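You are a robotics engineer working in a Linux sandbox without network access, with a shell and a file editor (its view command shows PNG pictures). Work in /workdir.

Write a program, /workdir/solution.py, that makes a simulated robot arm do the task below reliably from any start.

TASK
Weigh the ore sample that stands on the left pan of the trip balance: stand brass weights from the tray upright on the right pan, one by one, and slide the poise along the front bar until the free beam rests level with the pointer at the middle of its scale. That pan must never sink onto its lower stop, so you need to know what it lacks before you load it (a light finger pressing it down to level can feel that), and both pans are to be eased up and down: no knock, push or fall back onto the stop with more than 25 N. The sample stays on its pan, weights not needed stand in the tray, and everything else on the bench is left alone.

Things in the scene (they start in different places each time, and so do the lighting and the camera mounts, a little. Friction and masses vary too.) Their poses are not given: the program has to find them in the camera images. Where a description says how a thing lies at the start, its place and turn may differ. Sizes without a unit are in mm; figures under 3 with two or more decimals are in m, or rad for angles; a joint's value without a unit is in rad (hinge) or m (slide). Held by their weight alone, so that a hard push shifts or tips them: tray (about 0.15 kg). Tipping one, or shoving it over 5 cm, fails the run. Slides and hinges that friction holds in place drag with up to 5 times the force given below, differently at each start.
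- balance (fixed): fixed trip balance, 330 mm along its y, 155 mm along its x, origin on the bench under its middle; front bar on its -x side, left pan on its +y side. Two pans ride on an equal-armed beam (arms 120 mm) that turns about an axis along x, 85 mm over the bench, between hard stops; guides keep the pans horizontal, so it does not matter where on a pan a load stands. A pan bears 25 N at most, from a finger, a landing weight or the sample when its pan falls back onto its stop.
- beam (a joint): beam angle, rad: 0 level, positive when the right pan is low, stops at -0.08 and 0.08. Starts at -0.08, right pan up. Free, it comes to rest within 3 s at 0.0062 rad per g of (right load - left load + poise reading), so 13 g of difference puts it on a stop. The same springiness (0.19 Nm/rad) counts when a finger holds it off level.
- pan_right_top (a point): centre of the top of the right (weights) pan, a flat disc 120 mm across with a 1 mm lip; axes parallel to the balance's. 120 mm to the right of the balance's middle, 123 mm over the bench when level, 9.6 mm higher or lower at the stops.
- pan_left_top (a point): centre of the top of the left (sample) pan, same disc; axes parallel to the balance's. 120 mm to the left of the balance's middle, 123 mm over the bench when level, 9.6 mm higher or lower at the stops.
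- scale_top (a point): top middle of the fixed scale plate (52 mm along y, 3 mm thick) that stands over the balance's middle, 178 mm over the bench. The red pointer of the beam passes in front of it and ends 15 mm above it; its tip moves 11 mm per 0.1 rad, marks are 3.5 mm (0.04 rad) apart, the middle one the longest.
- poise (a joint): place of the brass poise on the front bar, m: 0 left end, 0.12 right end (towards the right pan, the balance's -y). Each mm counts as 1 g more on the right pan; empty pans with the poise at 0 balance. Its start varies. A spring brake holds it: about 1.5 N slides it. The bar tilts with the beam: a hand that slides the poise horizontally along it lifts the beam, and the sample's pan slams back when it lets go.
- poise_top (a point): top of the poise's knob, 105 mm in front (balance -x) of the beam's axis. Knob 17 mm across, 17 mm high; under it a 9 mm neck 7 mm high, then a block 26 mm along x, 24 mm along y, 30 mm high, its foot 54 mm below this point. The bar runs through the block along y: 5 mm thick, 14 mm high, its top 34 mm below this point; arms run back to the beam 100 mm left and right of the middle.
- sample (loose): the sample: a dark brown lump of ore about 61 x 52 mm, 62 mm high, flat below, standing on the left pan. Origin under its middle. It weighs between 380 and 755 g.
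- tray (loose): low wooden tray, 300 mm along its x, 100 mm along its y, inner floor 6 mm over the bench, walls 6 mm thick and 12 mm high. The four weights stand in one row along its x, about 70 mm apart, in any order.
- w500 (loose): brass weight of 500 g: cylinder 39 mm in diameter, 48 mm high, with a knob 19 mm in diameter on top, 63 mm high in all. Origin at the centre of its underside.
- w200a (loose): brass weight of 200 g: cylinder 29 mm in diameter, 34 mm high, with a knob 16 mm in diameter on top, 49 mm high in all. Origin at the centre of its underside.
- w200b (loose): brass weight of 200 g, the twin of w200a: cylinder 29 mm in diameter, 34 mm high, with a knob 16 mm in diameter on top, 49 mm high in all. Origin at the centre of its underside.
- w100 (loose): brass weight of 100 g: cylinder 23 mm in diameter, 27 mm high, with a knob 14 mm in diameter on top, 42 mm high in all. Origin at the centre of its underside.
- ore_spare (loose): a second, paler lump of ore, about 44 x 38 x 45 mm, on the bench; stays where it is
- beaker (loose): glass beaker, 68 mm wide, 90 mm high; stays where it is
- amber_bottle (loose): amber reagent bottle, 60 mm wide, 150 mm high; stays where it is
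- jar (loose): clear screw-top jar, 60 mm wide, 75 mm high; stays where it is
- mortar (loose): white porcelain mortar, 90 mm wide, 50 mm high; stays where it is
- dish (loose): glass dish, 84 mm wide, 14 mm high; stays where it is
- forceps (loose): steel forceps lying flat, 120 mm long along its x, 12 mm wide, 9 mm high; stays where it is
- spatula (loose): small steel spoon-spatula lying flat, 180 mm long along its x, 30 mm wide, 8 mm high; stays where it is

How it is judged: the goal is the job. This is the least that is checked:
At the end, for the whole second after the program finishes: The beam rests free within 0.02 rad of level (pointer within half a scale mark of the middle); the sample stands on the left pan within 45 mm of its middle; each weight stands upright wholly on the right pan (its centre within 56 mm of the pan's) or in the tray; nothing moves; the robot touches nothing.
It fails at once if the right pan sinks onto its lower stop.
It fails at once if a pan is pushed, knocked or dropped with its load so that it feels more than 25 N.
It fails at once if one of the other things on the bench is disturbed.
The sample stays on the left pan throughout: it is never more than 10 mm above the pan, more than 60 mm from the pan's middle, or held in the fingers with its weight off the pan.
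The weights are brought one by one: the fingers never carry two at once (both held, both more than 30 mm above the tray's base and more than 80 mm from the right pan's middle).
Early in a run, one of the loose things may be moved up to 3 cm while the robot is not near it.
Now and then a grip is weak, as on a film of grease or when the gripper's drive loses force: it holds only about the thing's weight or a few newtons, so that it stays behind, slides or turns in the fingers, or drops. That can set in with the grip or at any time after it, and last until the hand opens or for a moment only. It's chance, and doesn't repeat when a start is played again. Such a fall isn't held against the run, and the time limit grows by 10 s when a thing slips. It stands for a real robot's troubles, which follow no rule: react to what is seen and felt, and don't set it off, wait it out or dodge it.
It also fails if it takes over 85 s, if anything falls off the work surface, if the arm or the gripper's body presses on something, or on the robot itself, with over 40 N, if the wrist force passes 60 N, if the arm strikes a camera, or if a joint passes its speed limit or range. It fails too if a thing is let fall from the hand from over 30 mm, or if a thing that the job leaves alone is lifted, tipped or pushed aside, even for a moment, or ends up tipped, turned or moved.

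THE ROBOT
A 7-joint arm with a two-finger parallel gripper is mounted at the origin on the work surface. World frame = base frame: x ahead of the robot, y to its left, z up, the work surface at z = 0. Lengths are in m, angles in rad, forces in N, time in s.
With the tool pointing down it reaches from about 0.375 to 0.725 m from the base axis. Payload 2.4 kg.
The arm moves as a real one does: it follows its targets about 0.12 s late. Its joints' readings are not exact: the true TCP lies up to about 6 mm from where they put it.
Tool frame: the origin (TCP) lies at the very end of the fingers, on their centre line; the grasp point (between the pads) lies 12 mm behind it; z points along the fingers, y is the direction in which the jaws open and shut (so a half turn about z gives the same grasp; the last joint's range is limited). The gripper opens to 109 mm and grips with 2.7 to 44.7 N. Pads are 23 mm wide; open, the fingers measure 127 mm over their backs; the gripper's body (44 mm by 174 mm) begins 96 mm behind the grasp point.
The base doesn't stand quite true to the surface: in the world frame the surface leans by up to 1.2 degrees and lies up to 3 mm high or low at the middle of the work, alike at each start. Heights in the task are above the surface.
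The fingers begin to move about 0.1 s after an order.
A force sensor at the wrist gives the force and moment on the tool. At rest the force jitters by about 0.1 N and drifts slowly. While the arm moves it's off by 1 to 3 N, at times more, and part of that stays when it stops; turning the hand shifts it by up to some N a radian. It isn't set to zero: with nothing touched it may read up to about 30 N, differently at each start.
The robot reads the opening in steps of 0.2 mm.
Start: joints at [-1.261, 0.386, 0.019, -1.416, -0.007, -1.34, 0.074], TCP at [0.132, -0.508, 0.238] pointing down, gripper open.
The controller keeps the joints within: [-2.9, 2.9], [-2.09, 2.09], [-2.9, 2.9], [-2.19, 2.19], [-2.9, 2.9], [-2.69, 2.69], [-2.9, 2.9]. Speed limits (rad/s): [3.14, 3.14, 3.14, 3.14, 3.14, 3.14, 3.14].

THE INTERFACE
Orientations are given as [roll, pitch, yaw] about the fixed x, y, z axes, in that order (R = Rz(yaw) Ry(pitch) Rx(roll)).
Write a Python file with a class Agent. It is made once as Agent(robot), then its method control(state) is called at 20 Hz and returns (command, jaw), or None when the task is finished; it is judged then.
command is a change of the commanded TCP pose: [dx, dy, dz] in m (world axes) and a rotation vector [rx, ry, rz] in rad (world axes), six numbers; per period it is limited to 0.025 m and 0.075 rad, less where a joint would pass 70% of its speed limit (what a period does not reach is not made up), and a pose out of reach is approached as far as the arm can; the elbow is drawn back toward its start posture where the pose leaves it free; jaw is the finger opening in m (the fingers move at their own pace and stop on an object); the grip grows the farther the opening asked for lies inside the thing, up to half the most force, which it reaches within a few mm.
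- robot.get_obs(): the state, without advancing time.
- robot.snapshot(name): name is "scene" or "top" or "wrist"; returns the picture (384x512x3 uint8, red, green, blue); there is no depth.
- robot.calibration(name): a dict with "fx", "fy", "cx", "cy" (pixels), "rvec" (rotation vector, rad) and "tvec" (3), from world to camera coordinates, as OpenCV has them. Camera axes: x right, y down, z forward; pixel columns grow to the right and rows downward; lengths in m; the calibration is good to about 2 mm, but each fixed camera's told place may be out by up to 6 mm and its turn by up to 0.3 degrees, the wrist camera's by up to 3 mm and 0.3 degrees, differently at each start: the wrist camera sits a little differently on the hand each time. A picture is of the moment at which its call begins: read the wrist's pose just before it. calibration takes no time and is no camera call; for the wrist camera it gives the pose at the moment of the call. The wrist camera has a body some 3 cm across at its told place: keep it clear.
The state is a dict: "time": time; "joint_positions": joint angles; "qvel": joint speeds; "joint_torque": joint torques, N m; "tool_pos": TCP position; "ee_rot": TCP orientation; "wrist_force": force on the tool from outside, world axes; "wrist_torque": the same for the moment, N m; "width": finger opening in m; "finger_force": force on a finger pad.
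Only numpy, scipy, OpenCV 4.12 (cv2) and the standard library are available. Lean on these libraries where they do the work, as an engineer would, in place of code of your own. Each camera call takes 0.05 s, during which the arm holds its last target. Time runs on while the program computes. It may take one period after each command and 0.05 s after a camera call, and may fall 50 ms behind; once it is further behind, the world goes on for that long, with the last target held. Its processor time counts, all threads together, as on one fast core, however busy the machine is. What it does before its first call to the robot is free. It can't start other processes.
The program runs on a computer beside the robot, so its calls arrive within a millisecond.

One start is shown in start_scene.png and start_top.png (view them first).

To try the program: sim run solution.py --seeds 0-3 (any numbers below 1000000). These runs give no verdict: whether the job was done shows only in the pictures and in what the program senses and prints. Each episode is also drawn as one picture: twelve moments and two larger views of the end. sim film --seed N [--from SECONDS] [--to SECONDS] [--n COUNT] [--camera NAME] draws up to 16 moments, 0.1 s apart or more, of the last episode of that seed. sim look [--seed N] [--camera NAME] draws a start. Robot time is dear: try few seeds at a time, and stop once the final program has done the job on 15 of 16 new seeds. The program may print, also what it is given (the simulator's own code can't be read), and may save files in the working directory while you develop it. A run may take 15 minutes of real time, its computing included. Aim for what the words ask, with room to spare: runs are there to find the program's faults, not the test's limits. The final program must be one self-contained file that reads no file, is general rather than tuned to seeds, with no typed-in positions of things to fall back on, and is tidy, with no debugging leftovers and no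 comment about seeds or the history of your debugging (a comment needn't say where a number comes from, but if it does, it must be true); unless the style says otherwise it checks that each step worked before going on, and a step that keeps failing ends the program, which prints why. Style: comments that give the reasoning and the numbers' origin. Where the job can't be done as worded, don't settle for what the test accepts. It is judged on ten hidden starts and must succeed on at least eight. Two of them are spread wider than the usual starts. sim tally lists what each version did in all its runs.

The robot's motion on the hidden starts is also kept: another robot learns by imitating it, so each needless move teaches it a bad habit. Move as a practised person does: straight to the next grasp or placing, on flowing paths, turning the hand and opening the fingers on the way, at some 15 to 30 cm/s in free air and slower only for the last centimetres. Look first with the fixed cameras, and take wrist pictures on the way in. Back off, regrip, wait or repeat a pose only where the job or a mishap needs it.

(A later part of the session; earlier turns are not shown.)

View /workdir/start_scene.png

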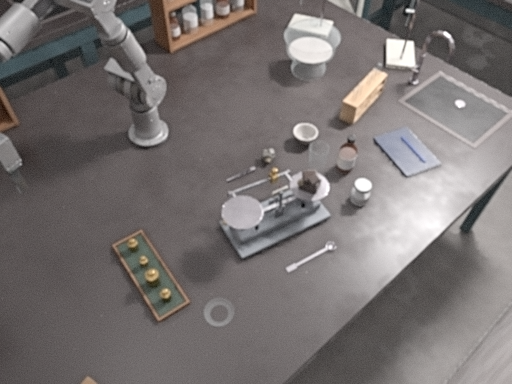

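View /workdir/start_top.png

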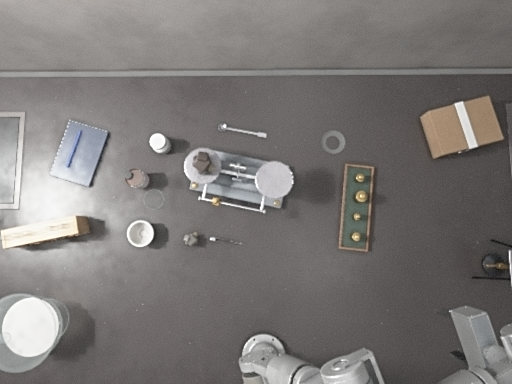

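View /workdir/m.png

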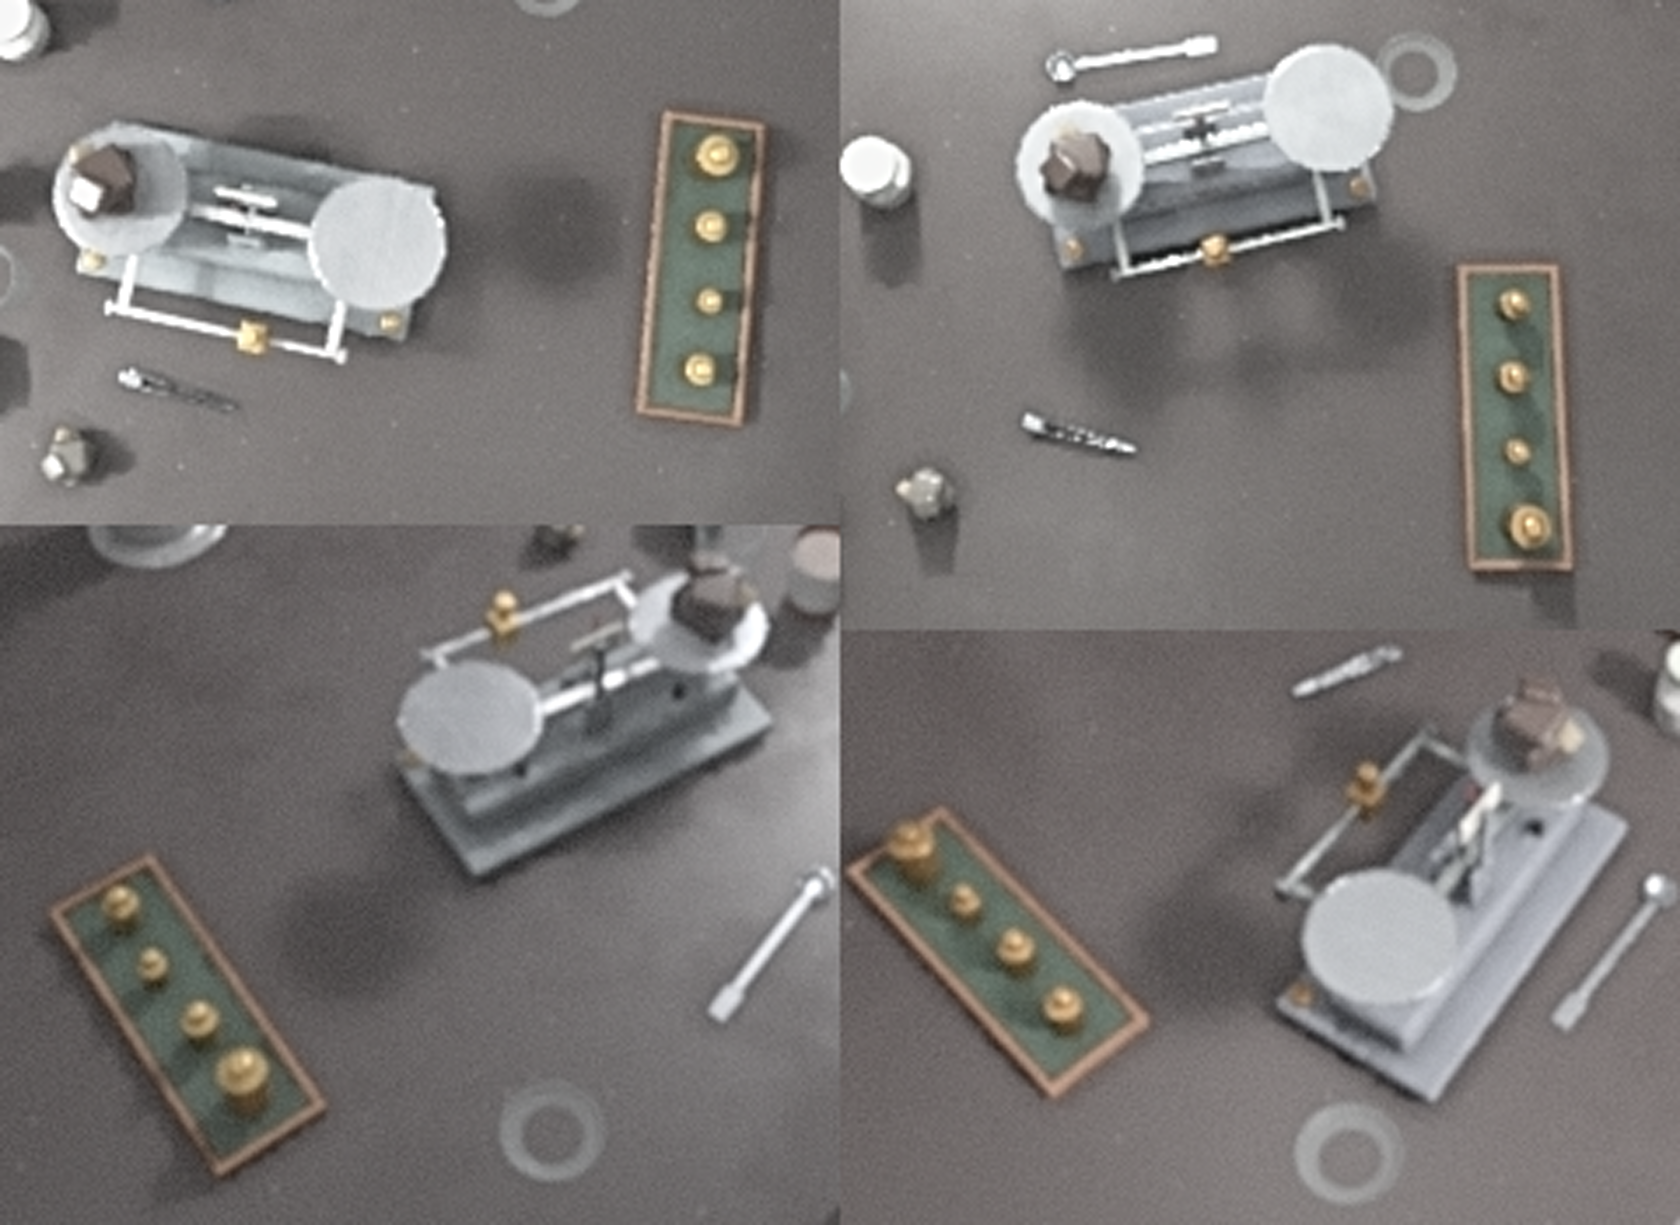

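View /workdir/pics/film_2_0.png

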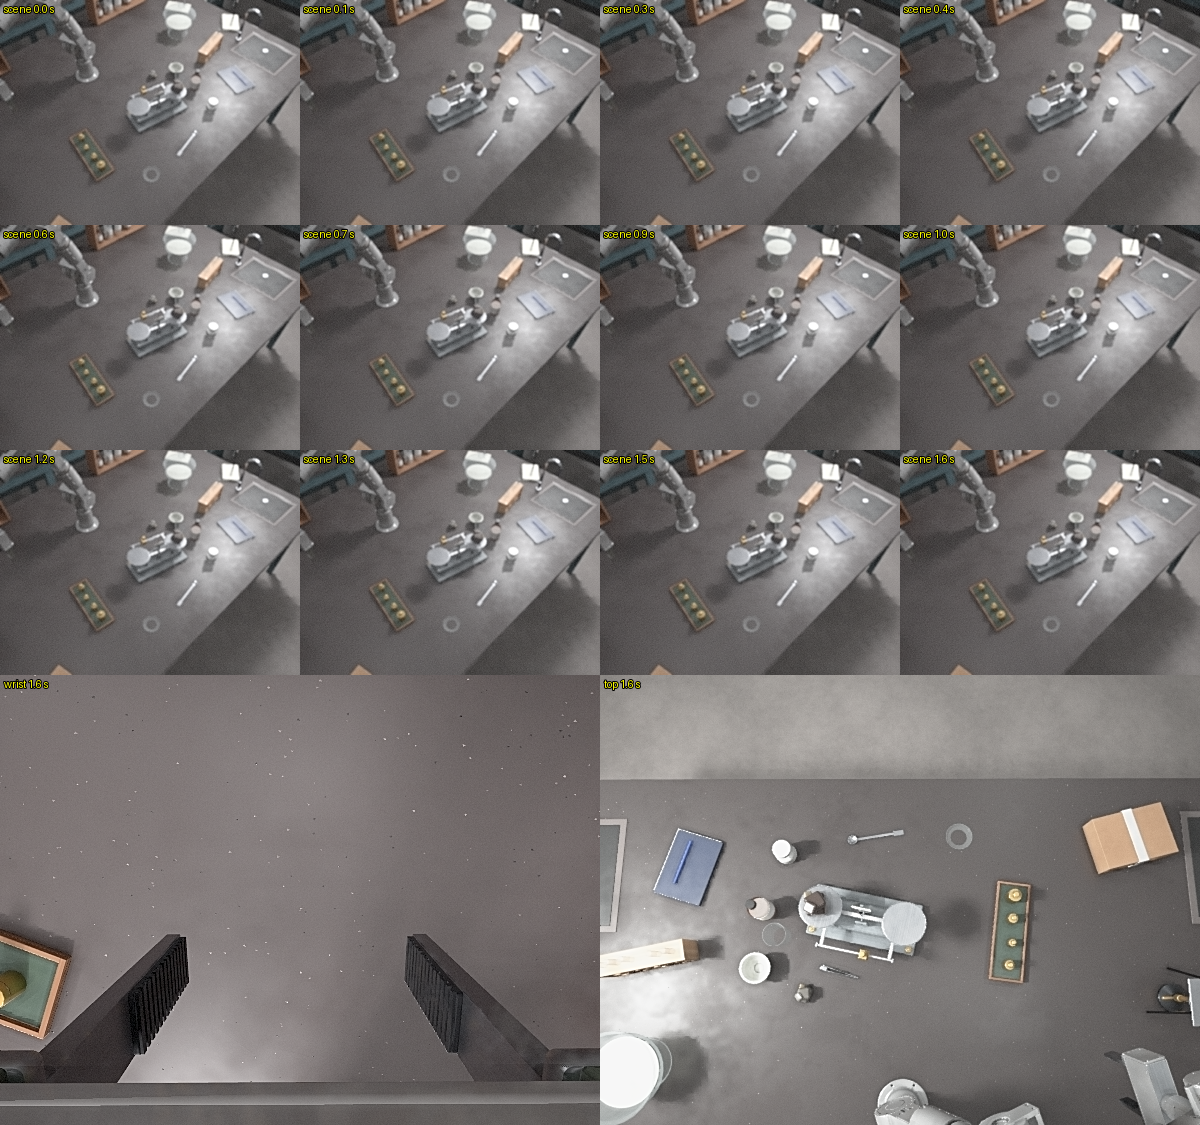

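```bash
cd /workdir; cat > dev.txt <<'E'
import numpy as np, cv2, pickle, os
from scipy.spatial.transform import Rotation as R
def down(yaw,pitch=0): return R.from_euler('z',yaw)*R.from_euler('y',-pitch)*R.from_euler('x',np.pi)
def back(k,uv,z):
    Rm=R.from_rotvec(k['rvec']).as_matrix(); C=-Rm.T@np.array(k['tvec'])
    d=Rm.T@np.array([(uv[0]-k['cx'])/k['fx'],(uv[1]-k['cy'])/k['fy'],1]); return C+d*(z-C[2])/d[2]
class Base:
    def __init__(s,robot):
        s.r=robot; s.g=None; s.log=[]; s.shots=[]; s.tag=''
    def control(s,st):
        s.st=st
        if s.g is None:
            s.p=st['tool_pos'].copy(); s.q=R.from_euler('xyz',st['ee_rot']); s.jaw=0.109; s.g=s.main()
        s.log.append(dict(st,cmd=s.p.copy(),tag=s.tag,jaw=s.jaw))
        try: return next(s.g),s.jaw
        except StopIteration:
            pickle.dump((s.log,s.shots),open(s.out,'wb')); return None
    def step(s,p,q):
        c=np.r_[p-s.p,(q*s.q.inv()).as_rotvec()]; s.p=p.copy(); s.q=q; return c
    def move(s,p,q=None,T=1.5,lin=False):
        p=np.array(p,float);p0,q0=s.p.copy(),s.q; q=q0 if q is None else q; w=(q*q0.inv()).as_rotvec(); n=int(round(T*20))
        for i in range(1,n+1):
            u=i/n
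            if not lin: u=u*u*(3-2*u)
            yield s.step(p0+u*(p-p0),R.from_rotvec(u*w)*q0)
    def wait(s,T):
        for i in range(int(round(T*20))): yield np.zeros(6)
    def shot(s,c='wrist'):
        st=s.r.get_obs(); k=s.r.calibration(c); s.shots.append((c,s.r.snapshot(c),k,st,s.tag))
E
cat dev.txt > p1.py; cat >> p1.py <<'E'
class Agent(Base):
    out='d/p1.pkl'
    def main(s):
        k=s.r.calibration('top'); s.shot('top'); s.shot('scene'); s.shot()
        pr=back(k,(258,209.4),.1326); pl=back(k,(184.3,194),.1134); po=back(k,(222,236.5),.11)
        ey=pl-pr; ey[2]=0; print(pr,pl,po,np.linalg.norm(ey)); ey/=np.linalg.norm(ey); ex=np.cross(ey,[0,0,1]); yaw=np.arctan2(ex[1],ex[0]); Z=np.array([0,0,1.])
        o=(pr+pl)/2; o[2]=0
        s.tag='tray'; yield from s.move([.4,-.3,.22],down(-1.3),2); yield from s.wait(.4); s.shot()
        s.jaw=0
        yield from s.move(o-.12*ey+.22*Z,down(yaw-np.pi/2),1.5); yield from s.wait(.4); s.shot()
        yield from s.move(o-.105*ex+.2*Z,down(yaw-np.pi/2),1.2); yield from s.wait(.4); s.shot()
        s.jaw=.05
        yield from s.move(o-.105*ex+.15*Z,down(yaw-np.pi/2),.8); yield from s.wait(.4); s.shot()
        yield from s.move(o-.105*ex+.16*Z,down(yaw),2); yield from s.wait(.4); s.shot()
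        yield from s.move(o-.13*ex+.15*Z,down(yaw,.6),1.5); yield from s.wait(.4); s.shot()
        yield from s.move(o-.105*ex+.24*Z,down(yaw),1.5); yield from s.wait(.4); s.shot()
        s.jaw=0
        yield from s.move(o-.12*ey+.2*Z,down(yaw),1.2); yield from s.wait(.4); s.shot()
        yield from s.move(o-.12*ey+.15*Z,down(yaw),.8); s.tag='rest'; yield from s.wait(2); s.shot()
        s.tag='desc'; f0=np.mean([l['wrist_force'][2] for l in s.log[-10:]])
        while s.st['wrist_force'][2]-f0<2.2 and s.p[2]>.122: yield s.step(s.p-Z*.0004,s.q)
        for i in range(3):
            s.tag='dn';yield from s.move(s.p-Z*.002,T=.5); s.tag='hold'; yield from s.wait(2)
            if i==0: s.shot()
            s.tag='up';yield from s.move(s.p+Z*.001,T=.5); s.tag='hold'; yield from s.wait(2)
            s.tag='up';yield from s.move(s.p+Z*.005,T=1.,lin=True); s.tag='free'; yield from s.wait(2)
            s.tag='dn';yield from s.move(s.p-Z*.004,T=1.,lin=True); s.tag='hold'; yield from s.wait(2)
        s.tag='up';yield from s.move(s.p+Z*.008,T=1.5,lin=True); s.tag='free'; yield from s.wait(6)
E
time sim run p1.py --seeds 0
cat > plot.py <<'E'
import cv2,numpy as np
def plot(t,series,fn,W=1600,H=200,tags=None):
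    im=np.full((H*len(series),W,3),255,np.uint8); t=np.array(t); X=((t-t[0])/(t[-1]-t[0])*(W-70)+60).astype(int)
    for i,(n,y) in enumerate(series):
        y=np.array(y).reshape(len(t),-1); lo,hi=np.nanmin(y),np.nanmax(y)+1e-9
        for g in np.linspace(lo,hi,5):
            yy=int(i*H+H-10-(g-lo)/(hi-lo)*(H-25)); cv2.line(im,(60,yy),(W,yy),(220,220,220)); cv2.putText(im,'%.4g'%g,(0,yy),0,.4,(0,0,0))
        for s in range(int(t[0])+1,int(t[-1])+1,max(1,int((t[-1]-t[0])/40))):
            x=int((s-t[0])/(t[-1]-t[0])*(W-70)+60); cv2.line(im,(x,i*H),(x,i*H+H),(235,235,235)); cv2.putText(im,str(s),(x,i*H+H-1),0,.33,(0,0,0))
        for j in range(y.shape[1]):
            Y=(i*H+H-10-(y[:,j]-lo)/(hi-lo)*(H-25)).astype(int); cv2.polylines(im,[np.c_[X,Y].astype(np.int32)],False,[(200,0,0),(0,150,0),(0,0,200)][j%3])
        cv2.putText(im,n,(70,i*H+12),0,.5,(0,0,0))
    cv2.imwrite(fn,im)
E
cat > a.py <<'E'
import pickle,cv2,numpy as np
from plot import plot
log,sh=pickle.load(open('d/p1.pkl','rb'))
ims=[s[1][:,:,::-1] for s in sh[3:]][:9]
cv2.imwrite('m.png',np.vstack([np.hstack(ims[i:i+3]) for i in range(0,9,3)]))
A=lambda k:np.array([l[k] for l in log])
t=A('time'); m=t>14.5
plot(t[m],[('z',np.c_[A('cmd')[m,2],A('tool_pos')[m,2]]),('fz',A('wrist_force')[m,2]),('fxy',A('wrist_force')[m,:2]-A('wrist_force')[m,:2].mean(0)),('tq',A('wrist_torque')[m]-A('wrist_torque')[m].mean(0)),('jt',A('joint_torque')[m][:,[1,3]]-A('joint_torque')[m][:,[1,3]].mean(0))],'g.png',H=240)
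m=t<17
plot(t[m],[('err',A('cmd')[m]-A('tool_pos')[m]),('f',A('wrist_force')[m]-A('wrist_force')[0]),('w',A('width')[m]),('dt',np.r_[0,np.diff(t)][m])],'g2.png')
E
python3 a.py
```

View /workdir/m.png

View /workdir/g.png

View /workdir/g2.png

```text
seed 0: ran (62.45 s)
  peaks (forces smoothed over 0.04 s; joint_speed as a share of its limit): {'wrist_N': 5.41, 'joint_speed': 0.69}
  printed:
    [ 0.51544598 -0.00337156  0.1326    ] [0.56774928 0.23137216 0.1134    ] [0.43219075 0.1105912  0.11      ] 0.24049999946804013
seed 0 drawn, picture: /workdir/pics/film_3_0.png
1 run

real	1m33.708s
user	0m0.032s
sys	0m0.008s
```

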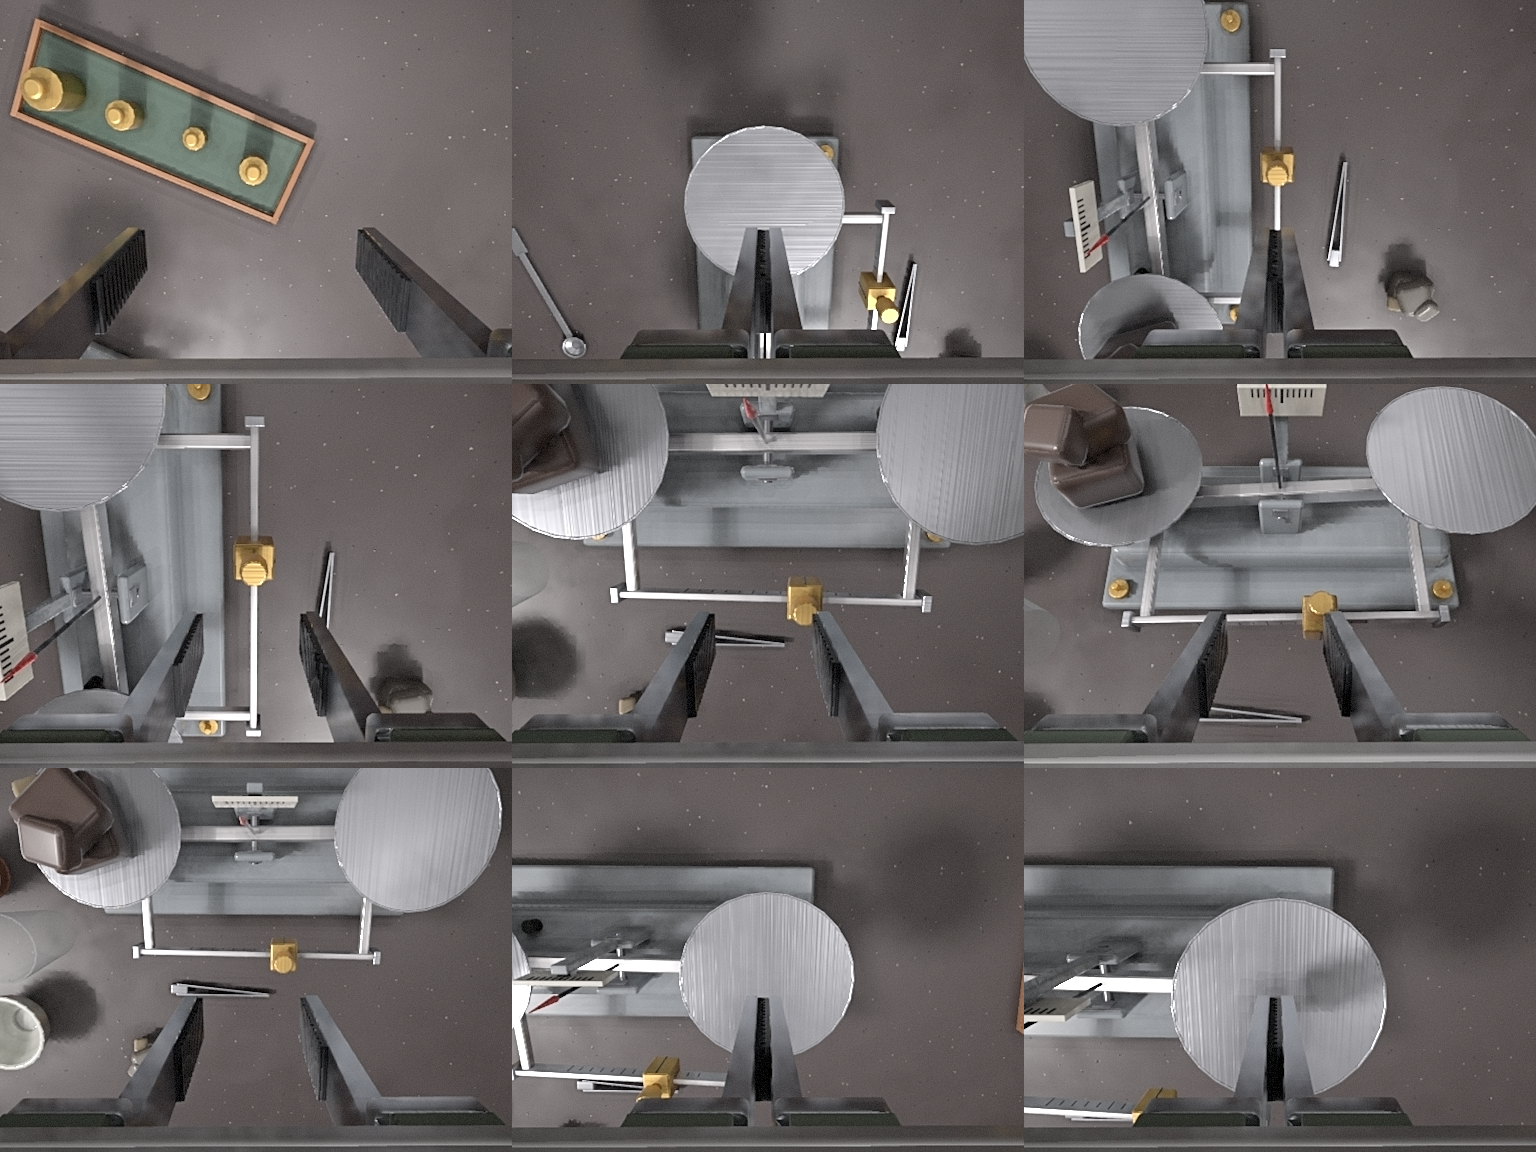

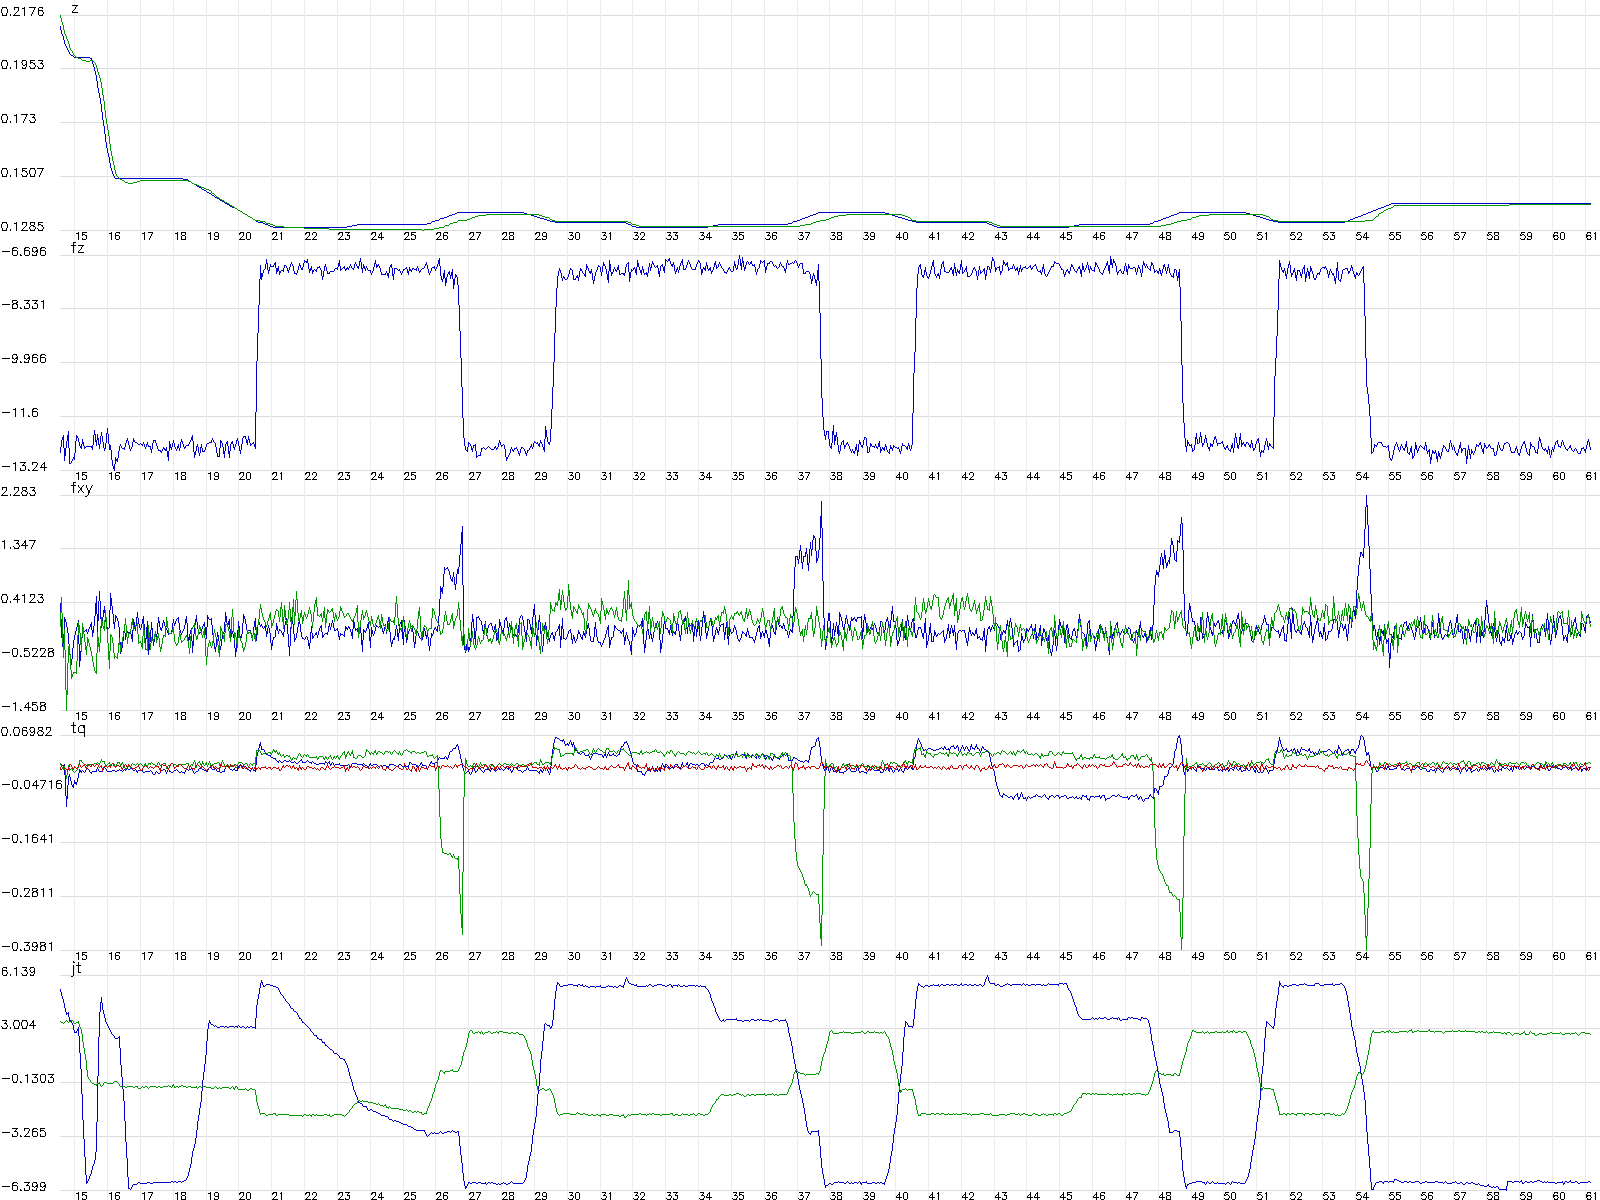

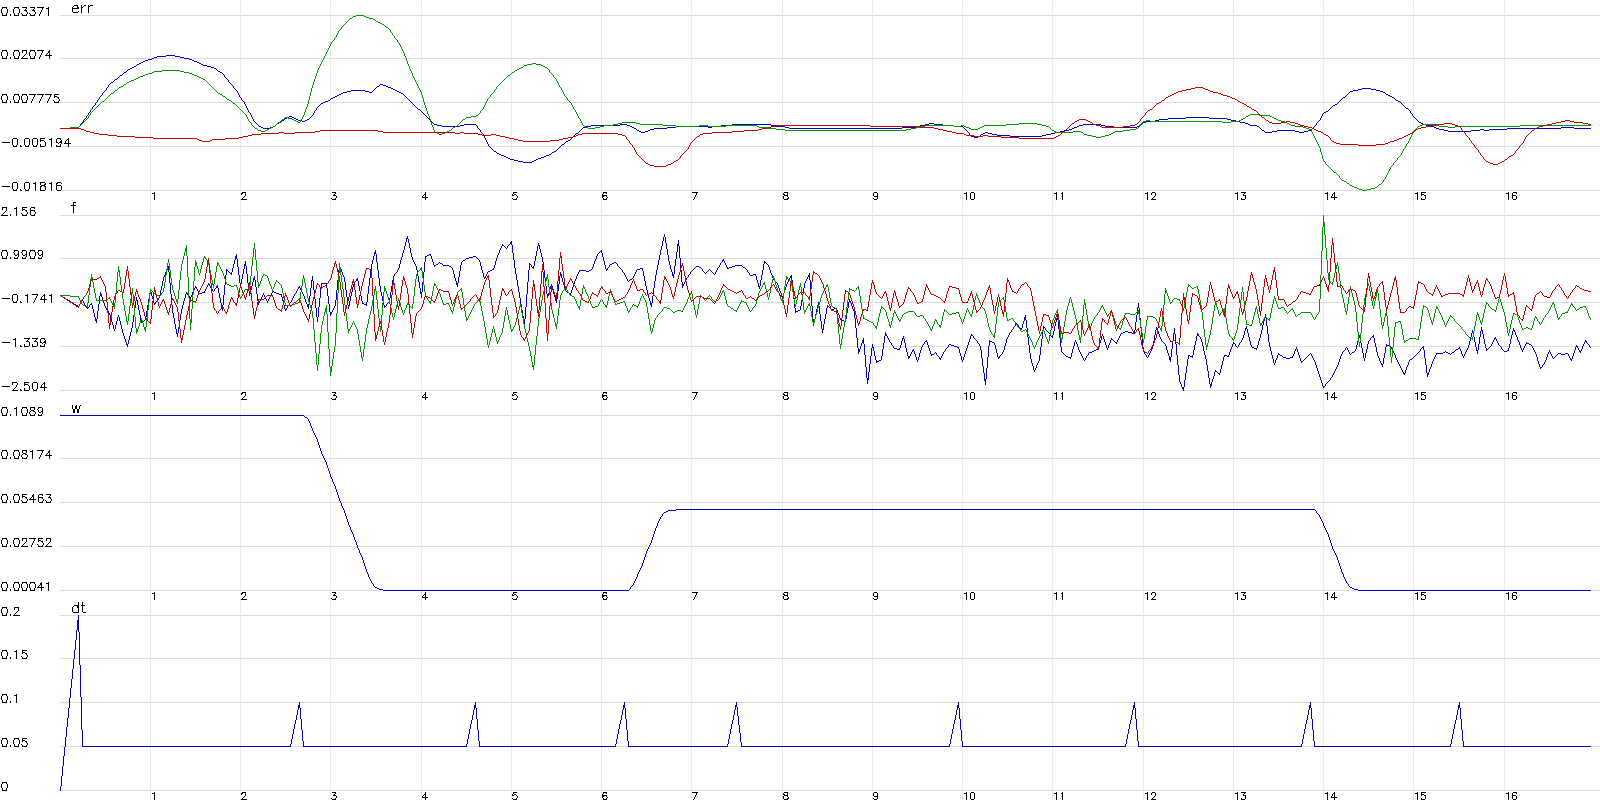

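```bash
cd /workdir; cat > a.py <<'E'
import pickle,cv2,numpy as np
np.set_printoptions(precision=4,suppress=True,linewidth=150)
from plot import plot
log,sh=pickle.load(open('d/p1.pkl','rb'))
A=lambda k:np.array([l[k] for l in log])
t=A('time'); f=A('wrist_force'); tag=A('tag')
i=0
while i<len(t):
    j=i
    while j<len(t) and tag[j]==tag[i]: j+=1
    if t[i]>16: print(tag[i],round(t[i],2),f[i+6:j].mean(0),f[i+6:j].std(0),A('cmd')[j-1],(A('tool_pos')-A('cmd'))[j-1]*1e3, np.corrcoef(f[i+6:j-1,2],f[i+7:j,2])[0,1].round(2))
    i=j
m=(t>16)&(t<40)
plot(t[m],[('z',np.clip(np.c_[A('cmd')[m,2],A('tool_pos')[m,2]],0,.137)),('fz',f[m,2]),('xy',(A('tool_pos')-A('cmd'))[m,:2])],'g.png',H=300)
cv2.imwrite('m.png',cv2.resize(np.vstack([np.hstack([sh[5][1],sh[6][1]]),np.hstack([sh[7][1],sh[8][1]])])[:,:,::-1],None,fx=1.9,fy=1.9,interpolation=cv2.INTER_CUBIC))
for s in sh: print(s[3]['joint_positions'])
E
python3 a.py
```

View /workdir/m.png

View /workdir/g.png

View /workdir/pics/film_3_0.png

```text
rest 16.3 [  2.3736   7.0024 -12.5024] [0.1609 0.1603 0.1435] [ 0.5155 -0.0031  0.15  ] [-0.075  -0.8446 -0.8307] -0.01
desc 18.35 [  2.3439   7.0042 -12.3523] [0.1834 0.1786 0.7089] [ 0.5155 -0.0031  0.1316] [-0.0695 -0.8385  0.6036] 0.75
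dn 20.65 [ 2.1866  7.3125 -7.    ] [0.0953 0.1127 0.0474] [ 0.5155 -0.0031  0.1296] [-0.1399 -1.      0.4891] -0.59
hold 21.15 [ 2.3106  7.3867 -7.1171] [0.1416 0.1499 0.1319] [ 0.5155 -0.0031  0.1296] [-0.1753 -1.0827 -0.8763] 0.12
up 23.2 [ 2.3894  7.2967 -7.0558] [0.0962 0.1981 0.0876] [ 0.5155 -0.0031  0.1306] [-0.1891 -1.0942 -1.9727] -0.57
hold 23.7 [ 2.3212  7.2142 -7.1563] [0.1398 0.1453 0.1145] [ 0.5155 -0.0031  0.1306] [-0.1846 -1.1037 -2.115 ] -0.0
up 25.7 [ 3.1072  7.2539 -7.2821] [0.3661 0.1145 0.2251] [ 0.5155 -0.0031  0.1356] [-0.1311 -0.8481 -3.6318] 0.0
free 26.7 [  2.3996   7.0039 -12.6033] [0.1628 0.1418 0.1332] [ 0.5155 -0.0031  0.1356] [-0.041  -0.8246 -0.8109] 0.33
dn 28.7 [  2.3225   7.1792 -11.8219] [0.2035 0.2629 1.1993] [ 0.5155 -0.0031  0.1316] [ 0.191  -0.8118  0.5918] 0.91
hold 29.7 [ 2.2662  7.426  -7.2207] [0.1114 0.1524 0.1662] [ 0.5155 -0.0031  0.1316] [ 0.1776 -0.8443  0.2466] -0.09
dn 31.7 [ 2.3579  7.2741 -7.0955] [0.0819 0.0662 0.1575] [ 0.5155 -0.0031  0.1296] [ 0.1228 -0.9764  0.5481] -1.0
hold 32.2 [ 2.37    7.2554 -7.0376] [0.1544 0.1206 0.1378] [ 0.5155 -0.0031  0.1296] [ 0.1236 -0.9864  0.2646] 0.03
up 34.2 [ 2.345   7.2967 -6.9909] [0.0469 0.0656 0.0878] [ 0.5155 -0.0031  0.1306] [ 0.1179 -0.997  -0.7484] -0.54
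hold 34.7 [ 2.3156  7.3283 -7.0159] [0.1034 0.1115 0.1345] [ 0.5155 -0.0031  0.1306] [ 0.1225 -0.9842 -0.7444] -0.15
up 36.7 [ 3.6804  7.2144 -7.217 ] [0.179  0.1712 0.2103] [ 0.5155 -0.0031  0.1356] [ 0.1385 -0.8337 -3.4786] 0.31
free 37.7 [  2.4431   7.0211 -12.5007] [0.139  0.1268 0.1894] [ 0.5155 -0.0031  0.1356] [-0.0784 -0.8803 -0.8242] -0.05
dn 39.7 [  2.3573   7.1889 -11.8504] [0.1684 0.2132 1.4316] [ 0.5155 -0.0031  0.1316] [ 0.2255 -0.8498  0.5908] 0.94
hold 40.7 [ 2.2778  7.5334 -7.1906] [0.1059 0.1487 0.1515] [ 0.5155 -0.0031  0.1316] [ 0.2128 -0.8771  0.2659] -0.08
dn 42.7 [ 2.425   7.0895 -7.0504] [0.0549 0.2022 0.1028] [ 0.5155 -0.0031  0.1296] [ 0.1559 -0.9907  0.5522] -0.87
hold 43.2 [ 2.2554  7.0445 -7.1085] [0.1631 0.1241 0.1144] [ 0.5155 -0.0031  0.1296] [ 0.1503 -1.015   0.269 ] 0.28
up 45.2 [ 2.3655  7.1021 -7.1958] [0.1566 0.1509 0.1167] [ 0.5155 -0.0031  0.1306] [ 0.1559 -0.9948 -0.7246] -0.69
hold 45.7 [ 2.2967  7.0101 -7.1002] [0.1261 0.1295 0.1489] [ 0.5155 -0.0031  0.1306] [ 0.1577 -1.0067 -0.7264] -0.15
up 47.7 [ 3.6297  7.1927 -7.202 ] [0.1992 0.1638 0.1404] [ 0.5155 -0.0031  0.1356] [ 0.1766 -0.8428 -3.4647] -0.15
free 48.7 [  2.416    7.1014 -12.4421] [0.1346 0.1771 0.1673] [ 0.5155 -0.0031  0.1356] [-0.1136 -0.8419 -0.8285] -0.11
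dn 50.7 [  2.3992   7.1465 -11.8568] [0.0991 0.2099 1.3832] [ 0.5155 -0.0031  0.1316] [ 0.2246 -0.8402  0.5924] 0.91
hold 51.7 [ 2.3844  7.3852 -7.2377] [0.139  0.1349 0.1711] [ 0.5155 -0.0031  0.1316] [ 0.2181 -0.87    0.2611] -0.28
up 53.7 [  2.8329   7.194  -10.9193] [0.7858 0.294  2.2855] [ 0.5155 -0.0031  0.1396] [-0.185  -0.9288 -1.4519] 0.97
free 55.2 [  2.3552   7.1733 -12.598 ] [0.1492 0.1465 0.1527] [ 0.5155 -0.0031  0.1396] [-0.0568 -0.9056 -0.7082] 0.1
[-1.2634  0.3857  0.0219 -1.4193 -0.0054 -1.3378  0.0755]
[-1.2634  0.3857  0.0219 -1.4193 -0.0053 -1.3378  0.0755]
[-1.2634  0.3857  0.0219 -1.4193 -0.0054 -1.3378  0.0755]
[-0.65    0.3315  0.0997 -1.5439 -0.0391 -1.2712  0.7626]
[-0.0143  0.3639  0.1031 -1.4957 -0.0397 -1.2893  1.8873]
[ 0.3106  0.2666  0.086  -1.6955 -0.024  -1.1838  2.1926]
[ 0.3507  0.3229  0.0361 -1.7748 -0.0125 -1.048   2.1799]
[ 0.248   0.2924  0.1714 -1.7846 -0.0596 -1.0709  0.6583]
[ 1.5454  0.4131 -0.9654 -2.1889 -0.2652 -0.3595  1.1333]
[ 0.6215  0.356  -0.3634 -1.506   0.1444 -1.3428  0.4596]
[ 0.1927  0.4666 -0.21   -1.4365  0.1028 -1.2929  0.1895]
[ 0.1028  0.476  -0.0696 -1.549   0.0423 -1.1608  0.2409]
[ 0.0621  0.4862 -0.0086 -1.5897  0.0122 -1.1102  0.267 ]
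```

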